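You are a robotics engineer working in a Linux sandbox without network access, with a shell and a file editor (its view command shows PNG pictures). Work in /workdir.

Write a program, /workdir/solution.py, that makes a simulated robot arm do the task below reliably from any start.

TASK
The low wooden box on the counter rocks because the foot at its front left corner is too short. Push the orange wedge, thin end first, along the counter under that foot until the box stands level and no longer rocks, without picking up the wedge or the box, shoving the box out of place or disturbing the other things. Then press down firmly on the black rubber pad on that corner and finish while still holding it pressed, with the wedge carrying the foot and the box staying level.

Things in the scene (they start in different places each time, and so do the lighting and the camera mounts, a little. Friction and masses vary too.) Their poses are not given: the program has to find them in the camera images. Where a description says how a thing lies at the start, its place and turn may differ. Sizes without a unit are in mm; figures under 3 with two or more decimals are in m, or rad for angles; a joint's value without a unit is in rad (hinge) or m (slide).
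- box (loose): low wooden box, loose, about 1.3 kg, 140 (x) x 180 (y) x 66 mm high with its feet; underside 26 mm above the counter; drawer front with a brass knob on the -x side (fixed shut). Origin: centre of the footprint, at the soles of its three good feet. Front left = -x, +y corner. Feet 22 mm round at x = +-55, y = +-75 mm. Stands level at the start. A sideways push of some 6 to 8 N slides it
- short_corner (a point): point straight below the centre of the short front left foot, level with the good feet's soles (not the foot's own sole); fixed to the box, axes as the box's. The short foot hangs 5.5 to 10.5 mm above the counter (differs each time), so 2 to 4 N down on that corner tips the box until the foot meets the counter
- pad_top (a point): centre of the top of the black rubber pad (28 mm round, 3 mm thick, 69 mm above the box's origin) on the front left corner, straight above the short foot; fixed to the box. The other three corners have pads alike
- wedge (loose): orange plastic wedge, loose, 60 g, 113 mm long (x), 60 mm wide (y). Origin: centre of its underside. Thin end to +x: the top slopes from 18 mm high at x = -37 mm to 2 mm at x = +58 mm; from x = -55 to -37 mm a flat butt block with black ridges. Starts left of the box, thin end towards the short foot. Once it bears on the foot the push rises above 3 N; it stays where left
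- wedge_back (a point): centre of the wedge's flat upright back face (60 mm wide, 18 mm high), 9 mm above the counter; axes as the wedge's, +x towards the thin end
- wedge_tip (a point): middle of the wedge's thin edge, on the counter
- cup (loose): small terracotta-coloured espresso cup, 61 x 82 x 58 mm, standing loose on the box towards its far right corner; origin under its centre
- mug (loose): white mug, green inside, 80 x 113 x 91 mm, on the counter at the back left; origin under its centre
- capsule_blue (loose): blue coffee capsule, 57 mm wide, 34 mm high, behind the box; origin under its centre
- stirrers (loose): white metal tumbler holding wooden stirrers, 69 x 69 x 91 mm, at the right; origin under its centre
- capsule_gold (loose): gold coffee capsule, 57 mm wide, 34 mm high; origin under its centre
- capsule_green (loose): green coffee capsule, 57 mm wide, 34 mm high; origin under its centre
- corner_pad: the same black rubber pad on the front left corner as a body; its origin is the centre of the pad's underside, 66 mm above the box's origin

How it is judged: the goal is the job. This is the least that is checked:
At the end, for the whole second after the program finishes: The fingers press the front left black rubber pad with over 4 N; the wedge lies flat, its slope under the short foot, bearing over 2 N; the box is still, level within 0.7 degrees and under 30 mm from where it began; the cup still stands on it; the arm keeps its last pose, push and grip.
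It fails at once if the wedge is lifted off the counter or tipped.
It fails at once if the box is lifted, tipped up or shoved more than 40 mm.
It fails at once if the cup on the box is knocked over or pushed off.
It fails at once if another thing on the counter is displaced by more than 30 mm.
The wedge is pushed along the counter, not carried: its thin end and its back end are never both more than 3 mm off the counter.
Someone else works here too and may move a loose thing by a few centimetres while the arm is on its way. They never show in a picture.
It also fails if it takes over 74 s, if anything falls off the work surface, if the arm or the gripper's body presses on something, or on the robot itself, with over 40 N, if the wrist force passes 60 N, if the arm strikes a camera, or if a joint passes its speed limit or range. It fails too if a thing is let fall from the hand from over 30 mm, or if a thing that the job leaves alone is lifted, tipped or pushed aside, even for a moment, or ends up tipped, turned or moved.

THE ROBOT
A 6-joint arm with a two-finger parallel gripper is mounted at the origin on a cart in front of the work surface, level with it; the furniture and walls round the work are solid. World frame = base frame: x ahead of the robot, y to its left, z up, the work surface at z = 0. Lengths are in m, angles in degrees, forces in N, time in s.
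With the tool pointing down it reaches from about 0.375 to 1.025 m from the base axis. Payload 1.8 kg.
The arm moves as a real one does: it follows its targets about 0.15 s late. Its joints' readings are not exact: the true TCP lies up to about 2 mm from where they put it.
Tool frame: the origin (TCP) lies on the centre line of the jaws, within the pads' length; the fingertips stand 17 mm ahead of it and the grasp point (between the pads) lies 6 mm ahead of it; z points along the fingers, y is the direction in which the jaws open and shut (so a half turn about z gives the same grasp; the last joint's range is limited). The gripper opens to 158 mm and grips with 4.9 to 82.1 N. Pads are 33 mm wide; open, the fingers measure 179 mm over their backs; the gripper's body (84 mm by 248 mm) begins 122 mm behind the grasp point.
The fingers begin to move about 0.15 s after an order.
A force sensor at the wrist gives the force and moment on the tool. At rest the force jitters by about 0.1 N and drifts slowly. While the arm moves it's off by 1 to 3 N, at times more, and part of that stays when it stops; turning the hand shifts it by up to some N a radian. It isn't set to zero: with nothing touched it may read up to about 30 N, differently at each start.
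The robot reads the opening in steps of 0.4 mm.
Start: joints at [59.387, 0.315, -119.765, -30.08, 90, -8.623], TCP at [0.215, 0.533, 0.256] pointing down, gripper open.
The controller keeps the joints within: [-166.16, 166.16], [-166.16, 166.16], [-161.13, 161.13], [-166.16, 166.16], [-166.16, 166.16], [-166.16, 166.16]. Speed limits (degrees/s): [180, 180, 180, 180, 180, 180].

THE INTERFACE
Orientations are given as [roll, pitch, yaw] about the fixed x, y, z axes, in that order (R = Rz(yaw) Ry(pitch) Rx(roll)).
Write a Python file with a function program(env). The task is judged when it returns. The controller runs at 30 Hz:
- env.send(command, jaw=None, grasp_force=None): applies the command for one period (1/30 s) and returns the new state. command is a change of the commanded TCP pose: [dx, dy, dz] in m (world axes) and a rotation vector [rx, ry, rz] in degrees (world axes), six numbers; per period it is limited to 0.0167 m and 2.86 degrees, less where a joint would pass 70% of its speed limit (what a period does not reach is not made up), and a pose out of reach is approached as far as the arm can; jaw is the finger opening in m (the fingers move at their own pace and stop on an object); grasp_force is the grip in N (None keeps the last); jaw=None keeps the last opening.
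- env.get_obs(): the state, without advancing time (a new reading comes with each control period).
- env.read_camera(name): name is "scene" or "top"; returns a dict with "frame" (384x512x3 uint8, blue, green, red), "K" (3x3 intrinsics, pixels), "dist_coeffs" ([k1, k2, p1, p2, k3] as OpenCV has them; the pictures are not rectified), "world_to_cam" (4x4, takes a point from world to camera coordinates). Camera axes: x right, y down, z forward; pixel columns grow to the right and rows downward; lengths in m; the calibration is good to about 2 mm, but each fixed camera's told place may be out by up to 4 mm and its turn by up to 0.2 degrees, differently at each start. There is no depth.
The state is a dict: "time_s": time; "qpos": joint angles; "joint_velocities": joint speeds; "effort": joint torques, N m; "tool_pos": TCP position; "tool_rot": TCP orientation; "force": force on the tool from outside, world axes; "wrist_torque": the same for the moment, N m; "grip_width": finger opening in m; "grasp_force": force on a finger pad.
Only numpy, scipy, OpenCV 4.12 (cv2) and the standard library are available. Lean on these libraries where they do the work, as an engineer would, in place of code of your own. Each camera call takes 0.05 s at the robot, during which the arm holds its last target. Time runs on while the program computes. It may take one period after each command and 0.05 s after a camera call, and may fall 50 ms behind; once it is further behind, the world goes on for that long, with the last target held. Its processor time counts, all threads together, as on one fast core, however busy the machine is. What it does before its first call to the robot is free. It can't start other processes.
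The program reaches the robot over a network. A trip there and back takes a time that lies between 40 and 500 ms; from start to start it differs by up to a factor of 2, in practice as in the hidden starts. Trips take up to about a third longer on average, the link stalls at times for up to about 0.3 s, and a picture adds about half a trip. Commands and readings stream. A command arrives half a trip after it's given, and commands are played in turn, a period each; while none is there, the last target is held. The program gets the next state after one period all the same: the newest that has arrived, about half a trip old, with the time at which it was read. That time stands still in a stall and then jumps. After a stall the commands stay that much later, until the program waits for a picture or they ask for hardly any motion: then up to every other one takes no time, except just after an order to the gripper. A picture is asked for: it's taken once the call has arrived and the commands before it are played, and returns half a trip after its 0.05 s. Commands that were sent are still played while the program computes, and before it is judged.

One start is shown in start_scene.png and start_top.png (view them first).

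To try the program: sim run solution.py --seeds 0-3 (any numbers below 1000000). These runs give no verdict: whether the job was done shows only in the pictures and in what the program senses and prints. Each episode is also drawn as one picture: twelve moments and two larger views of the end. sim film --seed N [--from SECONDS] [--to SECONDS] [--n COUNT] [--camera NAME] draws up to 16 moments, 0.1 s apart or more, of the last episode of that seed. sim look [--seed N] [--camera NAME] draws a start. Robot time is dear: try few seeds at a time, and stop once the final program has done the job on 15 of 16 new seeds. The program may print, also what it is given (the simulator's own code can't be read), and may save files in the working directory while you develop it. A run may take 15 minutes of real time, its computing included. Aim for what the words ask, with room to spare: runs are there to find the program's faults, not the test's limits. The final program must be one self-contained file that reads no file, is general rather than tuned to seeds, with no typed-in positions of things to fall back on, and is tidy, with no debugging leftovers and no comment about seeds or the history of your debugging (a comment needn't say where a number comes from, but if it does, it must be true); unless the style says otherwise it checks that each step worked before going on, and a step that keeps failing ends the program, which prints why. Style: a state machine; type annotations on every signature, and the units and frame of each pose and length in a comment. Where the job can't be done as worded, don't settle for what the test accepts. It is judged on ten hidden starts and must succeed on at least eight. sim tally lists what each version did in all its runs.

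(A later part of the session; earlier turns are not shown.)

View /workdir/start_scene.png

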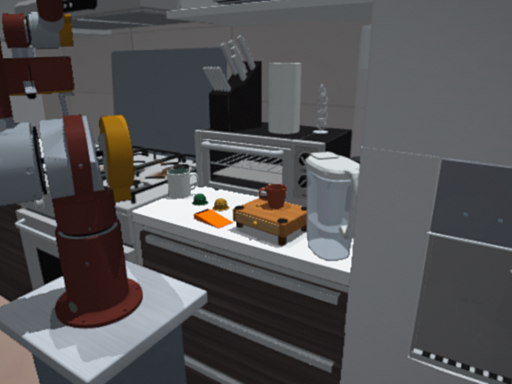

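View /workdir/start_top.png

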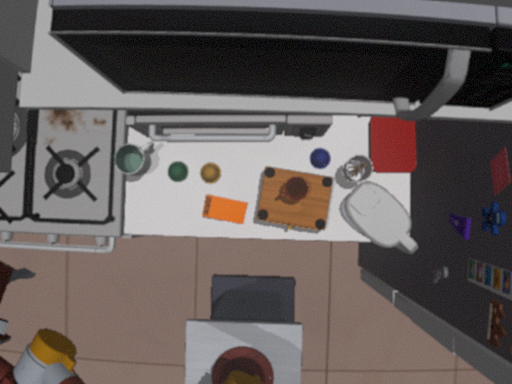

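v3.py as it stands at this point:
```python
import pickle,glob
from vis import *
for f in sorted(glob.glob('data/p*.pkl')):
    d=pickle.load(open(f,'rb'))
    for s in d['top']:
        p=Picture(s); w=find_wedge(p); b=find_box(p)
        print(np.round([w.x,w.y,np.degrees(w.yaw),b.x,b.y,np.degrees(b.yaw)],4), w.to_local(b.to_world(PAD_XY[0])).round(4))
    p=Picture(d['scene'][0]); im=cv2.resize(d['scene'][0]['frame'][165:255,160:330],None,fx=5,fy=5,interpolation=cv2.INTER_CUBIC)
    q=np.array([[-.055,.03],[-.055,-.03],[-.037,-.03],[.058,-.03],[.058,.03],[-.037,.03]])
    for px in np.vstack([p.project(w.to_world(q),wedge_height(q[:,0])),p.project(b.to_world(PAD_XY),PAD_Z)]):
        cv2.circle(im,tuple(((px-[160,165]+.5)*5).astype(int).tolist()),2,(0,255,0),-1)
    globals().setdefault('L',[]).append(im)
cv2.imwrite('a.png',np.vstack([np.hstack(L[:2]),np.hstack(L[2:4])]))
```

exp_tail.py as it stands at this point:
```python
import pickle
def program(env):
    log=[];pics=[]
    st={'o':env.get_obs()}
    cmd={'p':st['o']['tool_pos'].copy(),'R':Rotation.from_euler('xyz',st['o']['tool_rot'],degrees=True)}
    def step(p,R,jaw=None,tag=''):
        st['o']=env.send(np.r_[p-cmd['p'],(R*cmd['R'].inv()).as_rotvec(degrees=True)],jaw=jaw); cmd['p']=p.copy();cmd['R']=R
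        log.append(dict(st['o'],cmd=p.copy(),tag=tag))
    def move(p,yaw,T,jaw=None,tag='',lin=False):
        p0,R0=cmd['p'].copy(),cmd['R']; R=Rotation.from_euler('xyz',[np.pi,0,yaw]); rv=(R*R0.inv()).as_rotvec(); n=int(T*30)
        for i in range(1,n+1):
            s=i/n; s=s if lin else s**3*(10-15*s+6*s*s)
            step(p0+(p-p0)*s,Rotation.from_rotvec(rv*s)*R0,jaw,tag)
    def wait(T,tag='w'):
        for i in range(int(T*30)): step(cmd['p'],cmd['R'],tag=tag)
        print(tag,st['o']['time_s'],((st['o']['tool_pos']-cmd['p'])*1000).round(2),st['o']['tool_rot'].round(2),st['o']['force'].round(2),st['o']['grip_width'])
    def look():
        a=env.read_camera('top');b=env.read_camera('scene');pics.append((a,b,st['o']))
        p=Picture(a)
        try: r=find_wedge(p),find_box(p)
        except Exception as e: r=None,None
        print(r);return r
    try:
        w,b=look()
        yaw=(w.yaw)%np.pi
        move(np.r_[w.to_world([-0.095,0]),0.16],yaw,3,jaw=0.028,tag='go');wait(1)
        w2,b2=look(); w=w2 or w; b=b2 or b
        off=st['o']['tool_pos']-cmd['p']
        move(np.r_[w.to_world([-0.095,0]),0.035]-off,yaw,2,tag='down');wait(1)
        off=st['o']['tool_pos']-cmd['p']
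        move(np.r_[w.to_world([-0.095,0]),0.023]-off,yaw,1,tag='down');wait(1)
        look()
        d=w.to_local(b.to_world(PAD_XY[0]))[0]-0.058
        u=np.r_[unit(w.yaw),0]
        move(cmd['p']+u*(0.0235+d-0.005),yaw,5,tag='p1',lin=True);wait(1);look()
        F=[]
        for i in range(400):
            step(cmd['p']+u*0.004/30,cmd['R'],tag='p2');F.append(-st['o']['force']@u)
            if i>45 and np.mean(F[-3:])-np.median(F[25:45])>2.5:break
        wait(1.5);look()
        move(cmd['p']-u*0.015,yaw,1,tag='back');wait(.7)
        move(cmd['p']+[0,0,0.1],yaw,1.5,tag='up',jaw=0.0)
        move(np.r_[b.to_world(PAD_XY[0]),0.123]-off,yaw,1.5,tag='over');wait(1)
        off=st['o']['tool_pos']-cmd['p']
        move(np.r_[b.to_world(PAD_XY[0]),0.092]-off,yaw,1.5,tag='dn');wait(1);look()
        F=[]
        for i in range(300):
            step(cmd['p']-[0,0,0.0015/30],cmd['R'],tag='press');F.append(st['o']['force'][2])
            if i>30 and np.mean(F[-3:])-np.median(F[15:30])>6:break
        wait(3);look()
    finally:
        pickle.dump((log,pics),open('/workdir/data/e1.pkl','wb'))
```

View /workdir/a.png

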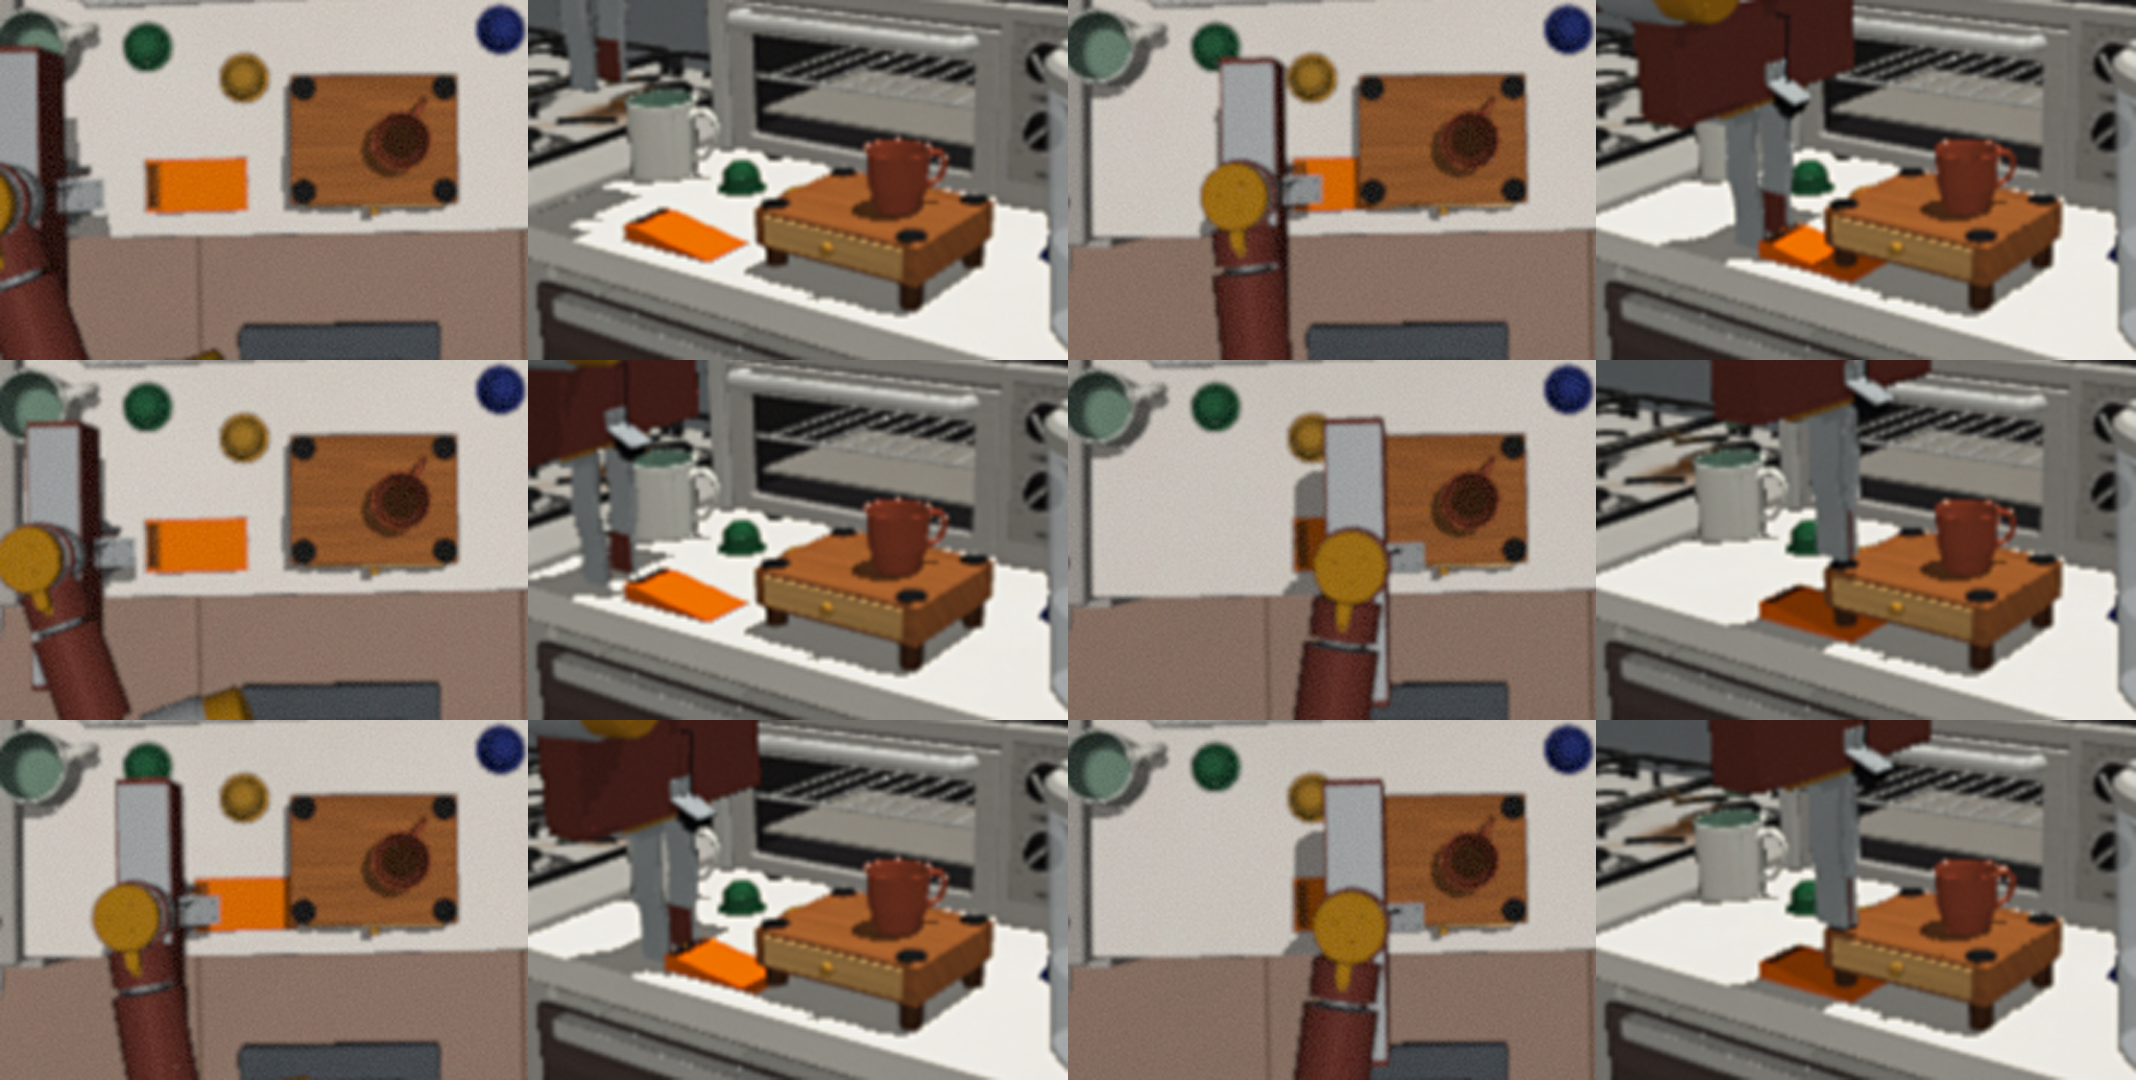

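```bash
cd /workdir; cat > solution.py <<'E'
"""Push the wedge under the box's short foot, then hold the pad above that foot pressed.

The slightly parted fingers push the wedge's back face, so that the wedge turns with
the hand and can be steered at the foot between pictures from the top camera. The last
stretch is a slow creep that ends when the wrist feels the foot. The shut fingers then
press the pad, which also tests whether the box still rocks.

Unless a comment says otherwise: lengths in m, angles in rad, forces in N, times in s,
all in the world (= robot base) frame. A "hand pose" is [x, y, z, yaw] of the TCP with
the tool pointing down; yaw is the direction of the tool's x axis.
"""
from __future__ import annotations

import itertools
from collections import Counter, deque
from dataclasses import dataclass
from enum import Enum, auto
from typing import Any, Callable, Optional

import cv2
import numpy as np
from scipy.ndimage import map_coordinates
from scipy.optimize import least_squares
from scipy.spatial.transform import Rotation

Array = np.ndarray

# Box, in m in the box frame. The first pad is the one above the short foot.
PAD_XY = np.array([[-0.055, 0.075], [0.055, 0.075], [0.055, -0.075], [-0.055, -0.075]])
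PAD_Z = 0.069
BOX_HALF_SIZE = np.array([0.070, 0.090])
FOOT_RADIUS = 0.011
FOOT_GAPS = (0.0055, 0.0105)  # least and greatest height of the short foot's sole

# Wedge, in m in the wedge frame (+x towards the thin end).
TIP_X, RAMP_X, BACK_X = 0.058, -0.037, -0.055
TIP_HEIGHT, BUTT_HEIGHT = 0.002, 0.018
WEDGE_HALF_WIDTH = 0.030
CENTROID_X = -0.013
# Wedge-frame x (m) of the foot's centre when the ramp meets the lowest and highest sole.
BEARS_FIRST_X, BEARS_LAST_X = FOOT_RADIUS + np.interp(
    FOOT_GAPS, [TIP_HEIGHT, BUTT_HEIGHT], [TIP_X, RAMP_X])

CAPSULE_RADIUS = 0.0285  # m

# Hand, in m in the tool frame.
FINGERTIP_Z = 0.017
FINGER_HALF_WIDTH = 0.0165
FINGER_THICKNESS = 0.0105
PUSH_JAW = 0.030  # opening while pushing

# Heights of the TCP, in m above the counter.
TRANSIT_Z = FINGERTIP_Z + 0.135  # fingertips above the mug and the cup
HOVER_Z = FINGERTIP_Z + 0.045  # fingertips above the wedge and the capsules
PUSH_Z = FINGERTIP_Z + 0.007
ABOVE_PAD_Z = FINGERTIP_Z + PAD_Z + 0.022
ON_PAD_Z = FINGERTIP_Z + PAD_Z

# Pushing. The *_X values are in m in the wedge frame.
CONTACT_X = BACK_X - FINGER_HALF_WIDTH  # TCP, with the fingers on the back face
STANDOFF_X = CONTACT_X - 0.015  # TCP on the way down: allows for the camera's error
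CREEP_FROM_X = BEARS_FIRST_X + 0.005  # foot's centre, where the creep starts
CREEP_TO_X = BEARS_LAST_X - 0.008  # foot's centre, where the creep gives up
CAMERA_ERROR = 0.008  # m on the counter, the most that is expected
TURN_RADII = (np.inf, 0.6, 0.35, 0.22, 0.15, 0.11)  # m; the wedge would slip in tighter turns
PATH_STEP = 0.001  # m between the poses of a planned push
STROKE = 0.025  # m, longest push between two pictures
MAX_MISS = WEDGE_HALF_WIDTH - FOOT_RADIUS  # m, foot's centre from the wedge's axis
BEARING_FORCE = 1.8  # N over the push that slides the free wedge
BUMP_FORCE = 7.0  # N, a contact where none is expected

# Pressing.
PAD_HEIGHT_ERROR = 0.004  # m, searched above and below the pad's nominal height
TOUCH_FORCE = 1.2  # N
PRESS_FORCE = 10.0  # N
PRESS_SLANT = 0.8  # m towards the base per m down: the loaded arm flexes outwards
PRESS_GAIN = 4e-5  # m/s per N of error, low enough for a slow link
SIDE_GAIN = 2e-5  # m/s per N of sideways force
MAX_SINK = 0.0013  # m the TCP may sink after touching; more means that the box rocks

# Speeds in m/s, rad/s for turning.
TRAVEL_SPEED, NEAR_SPEED, PUSH_SPEED = 0.20, 0.05, 0.018
CREEP_SPEED, TOUCH_SPEED = 0.003, 0.0008
TURN_SPEED = np.radians(70.0)

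PERIOD = 1.0 / 30.0  # s
RAMP_TIME = 0.35  # s to reach full speed
TIME_LIMIT = 72.0  # s
MAX_RETRIES = 3


class Abort(Exception):
    """The job cannot go on; the message says why."""


# ---------------------------------------------------------------- geometry

def unit(angle: float) -> Array:
    """Unit vector in the plane at `angle` (rad) from +x."""
    return np.array([np.cos(angle), np.sin(angle)])


def wrap(angle: float) -> float:
    """The same angle (rad) within +-pi."""
    return (angle + np.pi) % (2 * np.pi) - np.pi


def direction(vector: Array) -> float:
    """Angle (rad) of a plane vector from +x."""
    return float(np.arctan2(vector[1], vector[0]))


def rectangle_distance(points: Array, centre: Array, half_size: Array) -> Array:
    """Distance (m) of points from an axis-aligned rectangle in their frame; 0 inside it."""
    return np.linalg.norm(np.maximum(np.abs(points - centre) - half_size, 0.0), axis=-1)


@dataclass(frozen=True)
class Pose:
    """A thing's frame on the counter: origin (m) and yaw (rad) in the world frame."""

    x: float
    y: float
    yaw: float

    def axes(self) -> Array:
        """The thing's x and y axes, as rows, in the world frame."""
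        return np.array([unit(self.yaw), unit(self.yaw + np.pi / 2)])

    def to_world(self, points: Any) -> Array:
        """xy points (m) from the thing's frame to the world frame."""
        return np.asarray(points) @ self.axes() + [self.x, self.y]

    def to_local(self, points: Any) -> Array:
        """xy points (m) from the world frame to the thing's frame."""
        return (np.asarray(points) - [self.x, self.y]) @ self.axes().T

    def hand(self, point: Any, z: float) -> Array:
        """Hand pose along this x axis, over `point` (m, thing's frame) at world height z (m)."""
        return np.array([*self.to_world(point), z, self.yaw])


# ---------------------------------------------------------------- vision

class Picture:
    """A camera frame with its calibration."""

    def __init__(self, shot: dict[str, Any]) -> None:
        self.matrix = np.asarray(shot["K"], float)
        self.distortion = np.asarray(shot["dist_coeffs"], float)
        self.world_to_cam = np.asarray(shot["world_to_cam"], float)
        smooth = cv2.GaussianBlur(shot["frame"], (3, 3), 0.6)
        self.hsv = cv2.cvtColor(smooth, cv2.COLOR_BGR2HSV)
        light = (shot["frame"].astype(np.float32) / 255.0) ** 2.2
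        self.warmth = light[..., 2] - light[..., 0]  # red less blue, in linear light

    def sample(self, channel: Array, xy: Array, z: Any) -> Array:
        """Values of an image channel at world points xy, z (m)."""
        points = np.column_stack([xy.reshape(-1, 2), np.broadcast_to(z, xy.shape[:-1]).ravel()])
        in_camera = points @ self.world_to_cam[:3, :3].T + self.world_to_cam[:3, 3]
        pixels = cv2.projectPoints(in_camera, np.zeros(3), np.zeros(3),
                                   self.matrix, self.distortion)[0].reshape(xy.shape)
        return map_coordinates(channel, [pixels[..., 1], pixels[..., 0]], order=1, mode="nearest")

    def locate(self, pixels: Array, z: float) -> Array:
        """World xy (m) at which the pixels' rays meet the world height z (m)."""
        if len(pixels) == 0:
            return np.empty((0, 2))
        flat = cv2.undistortPoints(np.asarray(pixels, float).reshape(-1, 1, 2),
                                   self.matrix, self.distortion).reshape(-1, 2)
        camera = np.linalg.inv(self.world_to_cam)
        rays = np.column_stack([flat, np.ones(len(flat))]) @ camera[:3, :3].T
        return camera[:2, 3] + rays[:, :2] * (z - camera[2, 3]) / rays[:, 2:]

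    def mask(self, low: tuple[int, int, int], high: tuple[int, int, int]) -> Array:
        """Mask of the pixels within an HSV range."""
        return cv2.inRange(self.hsv, low, high)


def outlines(mask: Array, min_area: float) -> list[Array]:
    """Pixel outlines of the blobs over min_area (px), without specks and thin bridges."""
    kernel = cv2.getStructuringElement(cv2.MORPH_ELLIPSE, (5, 5))
    opened = cv2.morphologyEx(mask, cv2.MORPH_OPEN, kernel)
    found = cv2.findContours(opened, cv2.RETR_LIST, cv2.CHAIN_APPROX_NONE)[0]
    return sorted((c for c in found if cv2.contourArea(c) > min_area),
                  key=cv2.contourArea, reverse=True)


def find_discs(picture: Picture, mask: Array, radius: float, z: float) -> Array:
    """World xy (m) of the mask's round blobs of about `radius` (m) at world height z (m)."""
    centres = []
    for outline in outlines(mask, 25):
        rim = picture.locate(outline, z).astype(np.float32)
        centre, reach = cv2.minEnclosingCircle(rim)
        if 0.65 < reach / radius < 1.15 and cv2.contourArea(rim) > 0.6 * np.pi * reach ** 2:
            centres.append(centre)
    return np.reshape(centres, (-1, 2))


def find_capsules(picture: Picture) -> Array:
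    """World xy (m) of the gold, green and blue capsules in full view."""
    return np.vstack([
        find_discs(picture, picture.mask((low, 110, 25), (high, 255, 255)), CAPSULE_RADIUS, 0.01)
        for low, high in ((17, 30), (55, 90), (100, 135))])


def find_box(picture: Picture) -> Optional[Pose]:
    """The box, from two or more of its black pads with wood between them."""
    spots = find_discs(picture, picture.mask((0, 0, 0), (180, 255, 58)), 0.014, PAD_Z)
    wood = picture.mask((6, 100, 40), (18, 255, 255))
    lid = np.stack(np.meshgrid(np.linspace(-0.04, 0.04, 7), np.linspace(-0.08, 0.08, 11)), -1)
    best_score, best = 0.0, None
    for (a, b), (p, q) in itertools.product(itertools.permutations(spots, 2),
                                            itertools.combinations(PAD_XY, 2)):
        yaw = wrap(direction(b - a) - direction(q - p))
        if abs(np.linalg.norm(b - a) - np.linalg.norm(q - p)) > 0.005 or abs(yaw) > np.pi / 2:
            continue
        guess = Pose(*((a + b) / 2 - Pose(0.0, 0.0, yaw).to_world((p + q) / 2)), yaw)
        distances = np.linalg.norm(guess.to_world(PAD_XY)[:, None] - spots, axis=2)
        seen = distances.min(axis=1) < 0.006
        wood_share = np.mean(picture.sample(wood, guess.to_world(lid), PAD_Z) > 127)
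        if wood_share > 0.4 and seen.sum() + wood_share > best_score:
            best_score = seen.sum() + wood_share
            best = guess, PAD_XY[seen], spots[distances.argmin(axis=1)[seen]]
    if best is None:
        return None
    guess, pads, matches = best
    fit = least_squares(lambda v: (Pose(*v).to_world(pads) - matches).ravel(),
                        [guess.x, guess.y, guess.yaw])
    return Pose(*fit.x)


def box_distance(box: Pose, points: Array) -> Array:
    """Distance (m) of world xy points (m) from the box's outline; 0 inside it."""
    return rectangle_distance(box.to_local(points), np.zeros(2), BOX_HALF_SIZE)


def find_wedge(picture: Picture, box: Pose) -> Optional[Pose]:
    """The wedge, which may be partly hidden; its thin end is the one towards the short foot."""
    orange = picture.mask((8, 120, 40), (17, 255, 255))
    rows, columns = np.nonzero(orange)
    on_box = box_distance(box, picture.locate(np.column_stack([columns, rows]), PAD_Z)) < 0.004
    orange[rows[on_box], columns[on_box]] = 0
    for outline in outlines(orange, 150):
        rim = picture.locate(outline, BUTT_HEIGHT / 2)
        centre, _, degrees = cv2.minAreaRect(rim.astype(np.float32))
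        to_foot = direction(box.to_world(PAD_XY[0]) - centre)
        skew = (np.radians(degrees) - to_foot + np.pi / 4) % (np.pi / 2) - np.pi / 4
        blob = Pose(*centre, to_foot + skew)
        local = blob.to_local(rim)
        if abs(np.ptp(local[:, 1]) / 2 - WEDGE_HALF_WIDTH) > 0.007:
            continue
        rear, front = local[:, 0].min(), local[:, 0].max()
        tip_in_view = box_distance(box, blob.to_world([front, 0.0])) > 0.012
        origin_x = front + 0.002 - TIP_X if tip_in_view else rear - 0.003 - BACK_X
        wedge = fit_wedge(picture, Pose(*blob.to_world([origin_x, 0.0]), blob.yaw), box)
        if wedge is not None:
            return wedge
    return None


def fit_wedge(picture: Picture, wedge: Pose, box: Pose) -> Optional[Pose]:
    """Refine a rough pose on the visible edges of the wedge's ramp."""
    # Points on the ramp's four edges and their outward normals; m, wedge frame.
    along, across = np.linspace(-0.030, 0.051, 20), np.linspace(-0.022, 0.022, 10)
    points = np.array([(x, side * WEDGE_HALF_WIDTH) for side in (1, -1) for x in along]
                      + [(x, y) for x in (TIP_X, RAMP_X) for y in across])
    normals = np.repeat([[0.0, 1.0], [0.0, -1.0], [1.0, 0.0], [-1.0, 0.0]], [20, 20, 10, 10], 0)
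    heights = np.interp(points[:, :1], [RAMP_X, TIP_X], [BUTT_HEIGHT, TIP_HEIGHT])
    offsets = np.linspace(-0.008, 0.008, 17)  # m along the normals
    for _ in range(3):
        scans = wedge.to_world(points[:, None] + normals[:, None] * offsets[:, None])
        profiles = picture.sample(picture.warmth, scans, heights)
        inner, outer = profiles[:, :2].mean(axis=1), profiles[:, -2:].mean(axis=1)
        good = (inner > 0.08) & (outer < 0.5 * inner)
        good &= box_distance(box, scans).min(axis=1) > 0.007
        if good[:40].sum() < 8 or good[40:].sum() < 4:
            return None
        covered = (profiles[good] - outer[good, None]) / (inner - outer)[good, None]
        shifts = offsets[0] + np.ptp(offsets) * covered.mean(axis=1)
        model, outward = points[good], normals[good]
        edges = wedge.to_world(model + outward * shifts[:, None])
        fit = least_squares(lambda v: ((Pose(*v).to_local(edges) - model) * outward).sum(axis=1),
                            [wedge.x, wedge.y, wedge.yaw], loss="soft_l1", f_scale=0.0005)
        wedge = Pose(fit.x[0], fit.x[1], wrap(fit.x[2]))
    return wedge if np.median(np.abs(fit.fun)) < 0.0015 else None


# ---------------------------------------------------------------- planning

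def steer_path(wedge: Pose, foot: Array, radius: float) -> list[Pose]:
    """Wedge poses, PATH_STEP apart, that turn towards the foot (world xy, m) and pass under it.

    The centroid moves along the wedge's axis on arcs no tighter than `radius` (m), which
    asks for no sideways friction at the fingers.
    """
    path = [wedge]
    while path[-1].to_local(foot)[0] > CREEP_TO_X:
        centroid, yaw = path[-1].to_world([CENTROID_X, 0.0]), path[-1].yaw
        yaw += np.clip(wrap(direction(foot - centroid) - yaw),
                       -PATH_STEP / radius, PATH_STEP / radius)
        path.append(Pose(*(centroid + (PATH_STEP - CENTROID_X) * unit(yaw)), yaw))
    return path


def clearance(path: list[Pose], capsules: Array) -> float:
    """Least gap (m) from the wedge and the fingers behind it to the capsules (world xy, m)."""
    local = np.array([pose.to_local(capsules) for pose in path])
    wedge = rectangle_distance(local, np.array([(TIP_X + BACK_X) / 2, 0.0]),
                               np.array([(TIP_X - BACK_X) / 2, WEDGE_HALF_WIDTH]))
    finger_size = np.array([FINGER_HALF_WIDTH, PUSH_JAW / 2 + FINGER_THICKNESS])
    fingers = rectangle_distance(local, np.array([CONTACT_X, 0.0]), finger_size)
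    return float(np.minimum(wedge, fingers).min(initial=np.inf)) - CAPSULE_RADIUS


def plan_push(wedge: Pose, foot: Array, capsules: Array) -> list[Pose]:
    """The gentlest path that centres the wedge under the foot and keeps off the capsules."""
    best_cost, best = np.inf, None
    for radius in TURN_RADII:
        path = steer_path(wedge, foot, radius)
        seen = np.array([pose.to_local(foot) for pose in path])  # m, wedge frame
        miss = np.abs(seen[seen[:, 0] <= BEARS_FIRST_X, 1]).max()
        gap = clearance(path, capsules)
        cost = max(miss, 0.002) - 2.0 * min(gap, CAMERA_ERROR)
        if miss < MAX_MISS and gap > 0.0 and cost < best_cost:
            best_cost, best = cost, path
    if best is None:
        raise Abort("there is no free path that steers the wedge under the foot")
    return best


# ---------------------------------------------------------------- arm

class Arm:
    """Streams commands and keeps track of the commanded hand pose."""

    def __init__(self, env: Any) -> None:
        self.env = env
        self.state = env.get_obs()
        self.target = self.measured()  # hand pose
        self.forces: deque[Array] = deque([np.array(self.state["force"])], maxlen=30)
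        self.stale = 0  # periods without a new reading

    def measured(self) -> Array:
        """The hand pose that the joints report."""
        return np.array([*self.state["tool_pos"], np.radians(self.state["tool_rot"][2])])

    def force(self, readings: int = 3) -> Array:
        """Mean of the latest raw force readings (N, world axes)."""
        return np.mean(list(self.forces)[-readings:], axis=0)

    def send(self, command: Array, jaw: Optional[float] = None) -> None:
        """One period; command is a shift (m) and a rotation vector (degrees) in world axes."""
        state = self.env.send(command, jaw=jaw)
        self.stale = self.stale + 1 if state["time_s"] <= self.state["time_s"] else 0
        self.state = state
        if not self.stale:
            self.forces.append(np.array(state["force"]))
        if state["time_s"] > TIME_LIMIT:
            raise Abort("out of time")

    def step(self, pose: Array) -> None:
        """Command a nearby hand pose for one period."""
        change = pose - self.target
        self.target = np.array(pose)
        self.send(np.array([*change[:3], 0.0, 0.0, np.degrees(change[3])]))

    def set_jaw(self, opening: float) -> None:
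        """Start the fingers towards an opening (m)."""
        self.send(np.zeros(6), jaw=opening)

    def hold(self, seconds: float) -> None:
        """Keep the target."""
        for _ in range(round(seconds / PERIOD)):
            self.send(np.zeros(6))

    def wait_out_stall(self) -> None:
        """Stand still for as long as no readings arrive."""
        while self.stale > 2:
            self.hold(PERIOD)

    def follow(self, poses: list[Array], speed: float,
               until: Optional[Callable[[], bool]] = None) -> bool:
        """Move through hand poses at `speed` (m/s); True if `until` stopped the move."""
        path = np.array([self.target, *poses])
        legs = np.diff(path, axis=0)
        durations = np.maximum(np.linalg.norm(legs[:, :3], axis=1) / speed,
                               np.abs(legs[:, 3]) / TURN_SPEED)
        times = np.concatenate([[0.0], np.cumsum(durations + 1e-9)])
        progress, rate = 0.0, 0.0
        while progress < times[-1]:
            braking = np.sqrt(2.0 * (times[-1] - progress) / RAMP_TIME)
            rate = min(1.0, rate + PERIOD / RAMP_TIME, braking)
            progress += rate * PERIOD
            self.step(np.array([np.interp(progress, times, column) for column in path.T]))
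            if until is not None:
                self.wait_out_stall()
                if until():
                    return True
        return False

    def bump_guard(self) -> Callable[[], bool]:
        """A test for an unexpected contact, against the force read now."""
        free = self.force(6)
        return lambda: bool(np.linalg.norm(self.force() - free) > BUMP_FORCE)

    def stop_and_look(self) -> dict[str, Any]:
        """Come to rest and take a top picture; the readings are then those of the arm at rest."""
        self.hold(0.35)
        shot = self.env.read_camera("top")
        self.hold(0.2)
        self.wait_out_stall()
        return shot

    def resync(self) -> None:
        """At rest in free space: adopt the reported pose as the target and take out any tilt."""
        self.target = self.measured()
        upright = Rotation.from_euler("xyz", [np.pi, 0.0, self.target[3]])
        actual = Rotation.from_euler("xyz", self.state["tool_rot"], degrees=True)
        self.send(np.array([0.0, 0.0, 0.0, *(upright * actual.inv()).as_rotvec(degrees=True)]))


# ---------------------------------------------------------------- state machine

class State(Enum):
    SURVEY = auto()  # find the wedge and the box
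    RETREAT = auto()  # take the hand out of the camera's way
    APPROACH = auto()  # hover behind the wedge
    LOWER = auto()  # bring the fingertips down behind its back face
    STEER = auto()  # push it up to the foot, a stroke at a time
    CREEP = auto()  # push on slowly until it bears on the foot
    RELEASE = auto()  # back off and check how it sits
    COVER = auto()  # hover over the pad
    TOUCH = auto()  # feel for the pad
    PRESS = auto()  # build up the force and check that the box does not rock
    DONE = auto()


class Job:
    """One method for each state; each checks its own result and returns the next state."""

    wedge: Pose
    box: Pose

    def __init__(self, env: Any) -> None:
        self.arm = Arm(env)
        self.home = self.arm.measured()  # hand pose
        self.capsules = np.empty((0, 2))  # world xy, m
        self.touching = False  # whether the fingers are known to be on the wedge's back face
        self.unloaded = np.zeros(3)  # N, world axes: the reading just above the pad
        self.touch_z = ON_PAD_Z  # m, world height of the TCP on first touching the pad
        self.state = State.SURVEY
        self.retries: Counter[State] = Counter()

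    def run(self) -> None:
        """Step through the states until the job is done."""
        handlers = {
            State.SURVEY: self.survey, State.RETREAT: self.retreat,
            State.APPROACH: self.approach, State.LOWER: self.lower, State.STEER: self.steer,
            State.CREEP: self.creep, State.RELEASE: self.release, State.COVER: self.cover,
            State.TOUCH: self.touch, State.PRESS: self.press}
        while self.state is not State.DONE:
            self.state = handlers[self.state]()

    def retry(self, reason: str, resume: State) -> State:
        """Count a failure of the present state and go on from `resume`, or give up."""
        self.retries[self.state] += 1
        if self.retries[self.state] > MAX_RETRIES:
            raise Abort(reason)
        print(f"{self.state.name}: {reason}; going on from {resume.name}")
        return resume

    def look(self, need_wedge: bool = True) -> bool:
        """Stop and update the things' poses; False if a needed one is not seen."""
        picture = Picture(self.arm.stop_and_look())
        seen = find_capsules(picture)
        hidden = [old for old in self.capsules
                  if not np.any(np.linalg.norm(seen - old, axis=1) < 2 * CAPSULE_RADIUS)]
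        self.capsules = np.vstack([seen, *hidden])
        box = find_box(picture)
        if box is None:
            return False
        self.box = box
        if need_wedge:
            wedge = find_wedge(picture, box)
            if wedge is None:
                return False
            self.wedge = wedge
        return True

    def foot(self) -> Array:
        """World xy (m) of the short foot and of the pad above it."""
        return self.box.to_world(PAD_XY[0])

    def at_standoff(self) -> bool:
        """Whether the hand is still lined up behind the wedge as last seen."""
        error = self.wedge.hand([STANDOFF_X, 0.0], 0.0) - self.arm.target
        return bool(np.linalg.norm(error[:2]) < 0.005 and abs(error[3]) < np.radians(4.0))

    def push_load(self, free: Array) -> float:
        """Force (N) against the push, over the reading `free` (N, world axes)."""
        return float((free - self.arm.force(4))[:2] @ unit(self.arm.target[3]))

    def push_poses(self, until_x: float, max_length: float) -> list[Array]:
        """Hand poses that push until the foot is at until_x (m, wedge frame) or for max_length (m)."""
        grip = self.wedge.to_local(self.arm.target[:2]) if self.touching else [CONTACT_X, 0.0]
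        path = plan_push(self.wedge, self.foot(), self.capsules)
        ahead = [pose for pose in path[1:] if pose.to_local(self.foot())[0] >= until_x]
        return [pose.hand(grip, PUSH_Z)
                for pose in [path[0], *ahead[:round(max_length / PATH_STEP)]]]

    def back_off(self) -> None:
        """Draw the fingers straight back from the wedge."""
        self.arm.follow([self.arm.target - [*(0.008 * unit(self.arm.target[3])), 0, 0]], NEAR_SPEED)
        self.touching = False

    def rise(self, z: float) -> None:
        """Lift the TCP straight up to at least the world height z (m)."""
        if self.touching:
            self.back_off()
        x, y, now, yaw = self.arm.target
        self.arm.follow([np.array([x, y, max(now, z), yaw])], TRAVEL_SPEED)

    def press_direction(self) -> Array:
        """Change of hand pose per m of descent that loads the pad straight down."""
        inwards = -unit(direction(self.foot()))
        return np.array([*(PRESS_SLANT * inwards), -1.0, 0.0])

    def survey(self) -> State:
        if not self.look():
            return self.retry("cannot see both the wedge and the box", State.SURVEY)
        return State.APPROACH

    def retreat(self) -> State:
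        self.rise(TRANSIT_Z)
        away = 0.5 * (self.home - self.arm.target)[:2]
        self.arm.follow([self.arm.target + [*away, 0.0, 0.0]], TRAVEL_SPEED)
        return State.SURVEY

    def approach(self) -> State:
        arm = self.arm
        hover = self.wedge.hand([STANDOFF_X, 0.0], HOVER_Z)
        far = np.linalg.norm((hover - arm.target)[:2]) > 0.06
        self.rise(TRANSIT_Z if far else HOVER_Z)
        arm.set_jaw(PUSH_JAW)
        if far:
            arm.follow([self.wedge.hand([STANDOFF_X, 0.0], TRANSIT_Z)], TRAVEL_SPEED)
        arm.follow([hover], TRAVEL_SPEED / 2)
        seen = self.look()
        arm.resync()
        if not seen:
            return self.retry("lost sight of the wedge or the box", State.RETREAT)
        if not self.at_standoff() or abs(arm.state["grip_width"] - PUSH_JAW) > 0.003:
            return self.retry("the hand is not lined up behind the wedge", State.APPROACH)
        return State.LOWER

    def lower(self) -> State:
        arm = self.arm
        plan_push(self.wedge, self.foot(), self.capsules)
        if clearance([Pose(*self.wedge.to_world([STANDOFF_X - CONTACT_X, 0.0]), self.wedge.yaw)],
                     self.capsules) < 0.0:
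            raise Abort("a capsule stands where the fingers must go down")
        if arm.follow([self.wedge.hand([STANDOFF_X, 0.0], PUSH_Z)], NEAR_SPEED, arm.bump_guard()):
            return self.retry("the fingers met something on the way down", State.RETREAT)
        if not self.look():
            return self.retry("lost sight of the wedge or the box", State.RETREAT)
        if not self.at_standoff():
            return self.retry("the wedge has moved", State.APPROACH)
        return State.STEER

    def steer(self) -> State:
        arm, before = self.arm, self.wedge
        room = before.to_local(self.foot())[0] - CREEP_FROM_X  # m
        if room < (0.003 if self.touching else CAMERA_ERROR + 0.003):
            return State.CREEP
        until_x = CREEP_FROM_X + (0.0 if self.touching else CAMERA_ERROR)
        length = room / np.ceil(room / STROKE) + PATH_STEP
        bumped = arm.follow(self.push_poses(until_x, length), PUSH_SPEED, arm.bump_guard())
        self.touching = True
        if bumped:
            return self.retry("the wedge met something before the foot", State.RETREAT)
        if not self.look():
            return self.retry("lost sight of the wedge or the box", State.RETREAT)
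        slip = self.wedge.to_local(arm.target[:2]) - [CONTACT_X, 0.0]  # m, wedge frame
        twist = wrap(self.wedge.yaw - arm.target[3])
        if np.abs(slip).max() > CAMERA_ERROR + 0.004 or abs(twist) > np.radians(8.0):
            return self.retry("the wedge is no longer square on the fingers", State.APPROACH)
        if before.to_local([self.wedge.x, self.wedge.y])[0] < 0.001:
            self.touching = False
            return self.retry("the wedge did not advance", State.STEER)
        return State.STEER

    def creep(self) -> State:
        arm = self.arm
        free = arm.force(6)
        poses = self.push_poses(CREEP_TO_X, np.inf)
        self.touching = True
        if not arm.follow(poses, CREEP_SPEED, lambda: self.push_load(free) > BEARING_FORCE):
            return self.retry("the wedge never bore on the foot", State.RETREAT)
        return State.RELEASE

    def release(self) -> State:
        arm = self.arm
        arm.stop_and_look()
        loaded = arm.force(6)
        self.back_off()
        if not self.look():
            return self.retry("lost sight of the wedge or the box", State.RETREAT)
        if -self.push_load(loaded) < 0.75 * BEARING_FORCE:
            return self.retry("the push felt was not a real load", State.CREEP)
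        along, across = self.wedge.to_local(self.foot())
        if along > CREEP_FROM_X + 0.003 or abs(across) > MAX_MISS + 0.004:
            return self.retry("the wedge stopped without the foot on its slope", State.APPROACH)
        return State.COVER

    def cover(self) -> State:
        arm, aim = self.arm, self.foot()
        self.rise(ABOVE_PAD_Z)
        arm.set_jaw(0.0)
        above = np.array([*aim, ON_PAD_Z, arm.target[3]]) - PAD_HEIGHT_ERROR * self.press_direction()
        above[2] = ABOVE_PAD_Z
        arm.follow([above], TRAVEL_SPEED / 2)
        if not self.look(need_wedge=False):
            return self.retry("lost sight of the box", State.COVER)
        if np.linalg.norm(self.foot() - aim) > 0.008:
            return self.retry("the box has moved", State.RETREAT)
        if arm.state["grip_width"] > 0.003 or np.linalg.norm((arm.measured() - above)[:3]) > 0.003:
            return self.retry("the shut fingers are not over the pad", State.COVER)
        return State.TOUCH

    def touch(self) -> State:
        arm = self.arm
        start = arm.target.copy()
        start[2] = ON_PAD_Z + PAD_HEIGHT_ERROR
        before = arm.force(6)
        arm.follow([start], NEAR_SPEED / 2)
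        arm.stop_and_look()
        self.unloaded = arm.force(6)
        if self.unloaded[2] - before[2] > 2.5:
            raise Abort("the pad stands higher than on a level box")
        end = start + 2 * PAD_HEIGHT_ERROR * self.press_direction()
        if not arm.follow([end], TOUCH_SPEED,
                          lambda: (arm.force() - self.unloaded)[2] > TOUCH_FORCE):
            return self.retry("the pad is not at the height of a level box", State.RETREAT)
        self.touch_z = arm.measured()[2]
        return State.PRESS

    def press(self) -> State:
        arm, steady = self.arm, 0.0
        deadline = arm.state["time_s"] + 10.0
        while arm.state["time_s"] < deadline:
            arm.wait_out_stall()
            load = arm.force(4) - self.unloaded
            sink = self.touch_z - arm.measured()[2]
            if sink > MAX_SINK and load[2] < PRESS_FORCE:
                return self.retry("the box still rocks", State.RETREAT)
            steady = steady + PERIOD if abs(load[2] - PRESS_FORCE) < 2.0 else 0.0
            if steady > 1.5:
                print(f"Done: the wedge carries the foot and the pad is held with {load[2]:.1f} N.")
                return State.DONE
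            velocity = PRESS_GAIN * (PRESS_FORCE - load[2]) * self.press_direction()
            velocity[:2] += SIDE_GAIN * load[:2]
            arm.step(arm.target + velocity * PERIOD)
        return self.retry("the force on the pad does not settle", State.PRESS)


def program(env: Any) -> None:
    """Do the job, or stop and print why it cannot be done."""
    job = Job(env)
    try:
        job.run()
    except Abort as reason:
        print(f"Stopped in {job.state.name}: {reason}.")
E
cat > dev_tail.py <<'E'


import pickle as _pk, time as _t
_program = program
class _Proxy:
    def __init__(s, env): s.env=env; s.log=[]; s.pics=[]; s.job=None
    def get_obs(s): return s.env.get_obs()
    def send(s,c,jaw=None):
        o=s.env.send(c,jaw=jaw); s.log.append(dict(o,cmd=s.job.arm.target[:3].copy(),tag=s.job.state.name)); return o
    def read_camera(s,n):
        t=s.env.get_obs()['time_s']; a=s.env.read_camera(n); s.pics.append((a,s.job.state.name,s.env.get_obs())); s.dt=s.env.get_obs()['time_s']-t; return a
def program(env):
    p=_Proxy(env); f0=env.get_obs()['force']
    class J(Job):
        def __init__(s,e): super().__init__(e); p.job=s
        def look(s,need_wedge=True):
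            r=super().look(need_wedge)
            if hasattr(s,'wedge'):
                w,b=s.wedge,s.box
                print('%5.1f %-8s %d cam%.2f W %.1f %.1f %.1f B %.1f %.1f %.1f foot %s hand %s tw %.1f clr %.0f'%(s.arm.state['time_s'],s.state.name,r,p.dt,w.x*1e3,w.y*1e3,np.degrees(w.yaw),b.x*1e3,b.y*1e3,np.degrees(b.yaw),(w.to_local(s.foot())*1e3).round(1),(w.to_local(s.arm.target[:2])*1e3).round(1),np.degrees(w.yaw-s.arm.target[3]),1e3*clearance([w],s.capsules)))
            return r
    job=J(p)
    try:
        job.run()
        L=np.array([o['force'] for o in p.log if o['tag']=='PRESS'])-job.unloaded
        print('touch z %.1f sink %.2f load %s peak %.1f t %.1f'%(job.touch_z*1e3,(job.touch_z-job.arm.measured()[2])*1e3,L[-1].round(1),L[:,2].max(),job.arm.state['time_s']))
        job.arm.hold(1.5); print('after 1.5 s', (job.arm.force(5)-job.unloaded).round(1))
        p.pics.append((env.read_camera('scene'),'end',env.get_obs()))
    except Abort as e: print('ABORT',job.state.name,e)
    finally:
        n='/workdir/data/r%d.pkl'%int(abs(f0[0])*1000); _pk.dump((p.log,p.pics),open(n,'wb')); print(n)
E
cat > v3.py <<'E'
import pickle,glob,time
from solution import *
S=[pickle.load(open(f,'rb'))['top'][0] for f in sorted(glob.glob('data/p*.pkl'))]+[a for a,b,o in pickle.load(open('data/e1.pkl','rb'))[1]]
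np.set_printoptions(suppress=True)
for s in S:
    t=time.time();p=Picture(s); b=find_box(p); w=b and find_wedge(p,b); c=find_capsules(p)
    if w: 
        f=b.to_world(PAD_XY[0]); t1=time.time();pl=plan_push(w,f,c)
        print(np.round([w.x,w.y,np.degrees(w.yaw),b.x,b.y,np.degrees(b.yaw)],4), w.to_local(f).round(4),len(c),round(clearance(pl,c),3),np.degrees(pl[-1].yaw).round(1),round(t1-t,3),round(time.time()-t1,3))
    else: print(b,w)
E
python3 v3.py
```

```text
[  0.4343   0.1471 -89.8065   0.4803  -0.052   -1.0091] [ 0.1231 -0.0081] 3 0.059 -93.8 0.077 0.043
[  0.4792   0.1451 -92.1956   0.5075  -0.0439  -6.3523] [ 0.109  -0.0139] 3 0.049 -100.3 0.074 0.039
[   0.4909    0.1222 -107.9927    0.4894   -0.057   -14.0007] [ 0.0999 -0.0062] 3 0.023 -111.8 0.092 0.033
[   0.5103    0.1167 -104.6803    0.496    -0.0767  -15.3246] [ 0.1151 -0.019 ] 3 0.021 -116.2 0.038 0.042
[  0.4343   0.1471 -89.8065   0.4803  -0.052   -1.0091] [ 0.1231 -0.0081] 3 0.059 -93.8 0.059 0.044
[  0.4343   0.1471 -89.7744   0.4805  -0.0518  -0.7772] [ 0.1231 -0.0083] 3 0.059 -93.9 0.064 0.051
[  0.4343   0.1471 -89.7858   0.4805  -0.0518  -0.7772] [ 0.1232 -0.0083] 3 0.059 -93.9 0.06 0.045
[  0.4349   0.093  -89.9573   0.4805  -0.0518  -0.8838] [ 0.069  -0.0083] 3 0.058 -96.7 0.058 0.021
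[  0.4348   0.059  -89.4506   0.4803  -0.0527  -0.7338] [ 0.036  -0.0088] 3 0.059 -89.5 0.058 0.013
Pose(x=np.float64(0.47974797599181124), y=np.float64(-0.05298560709891159), yaw=np.float64(-0.0026893002640200336)) None
Pose(x=np.float64(0.4802707285838357), y=np.float64(-0.0523733090479659), yaw=np.float64(-0.013997616042564776)) None
```

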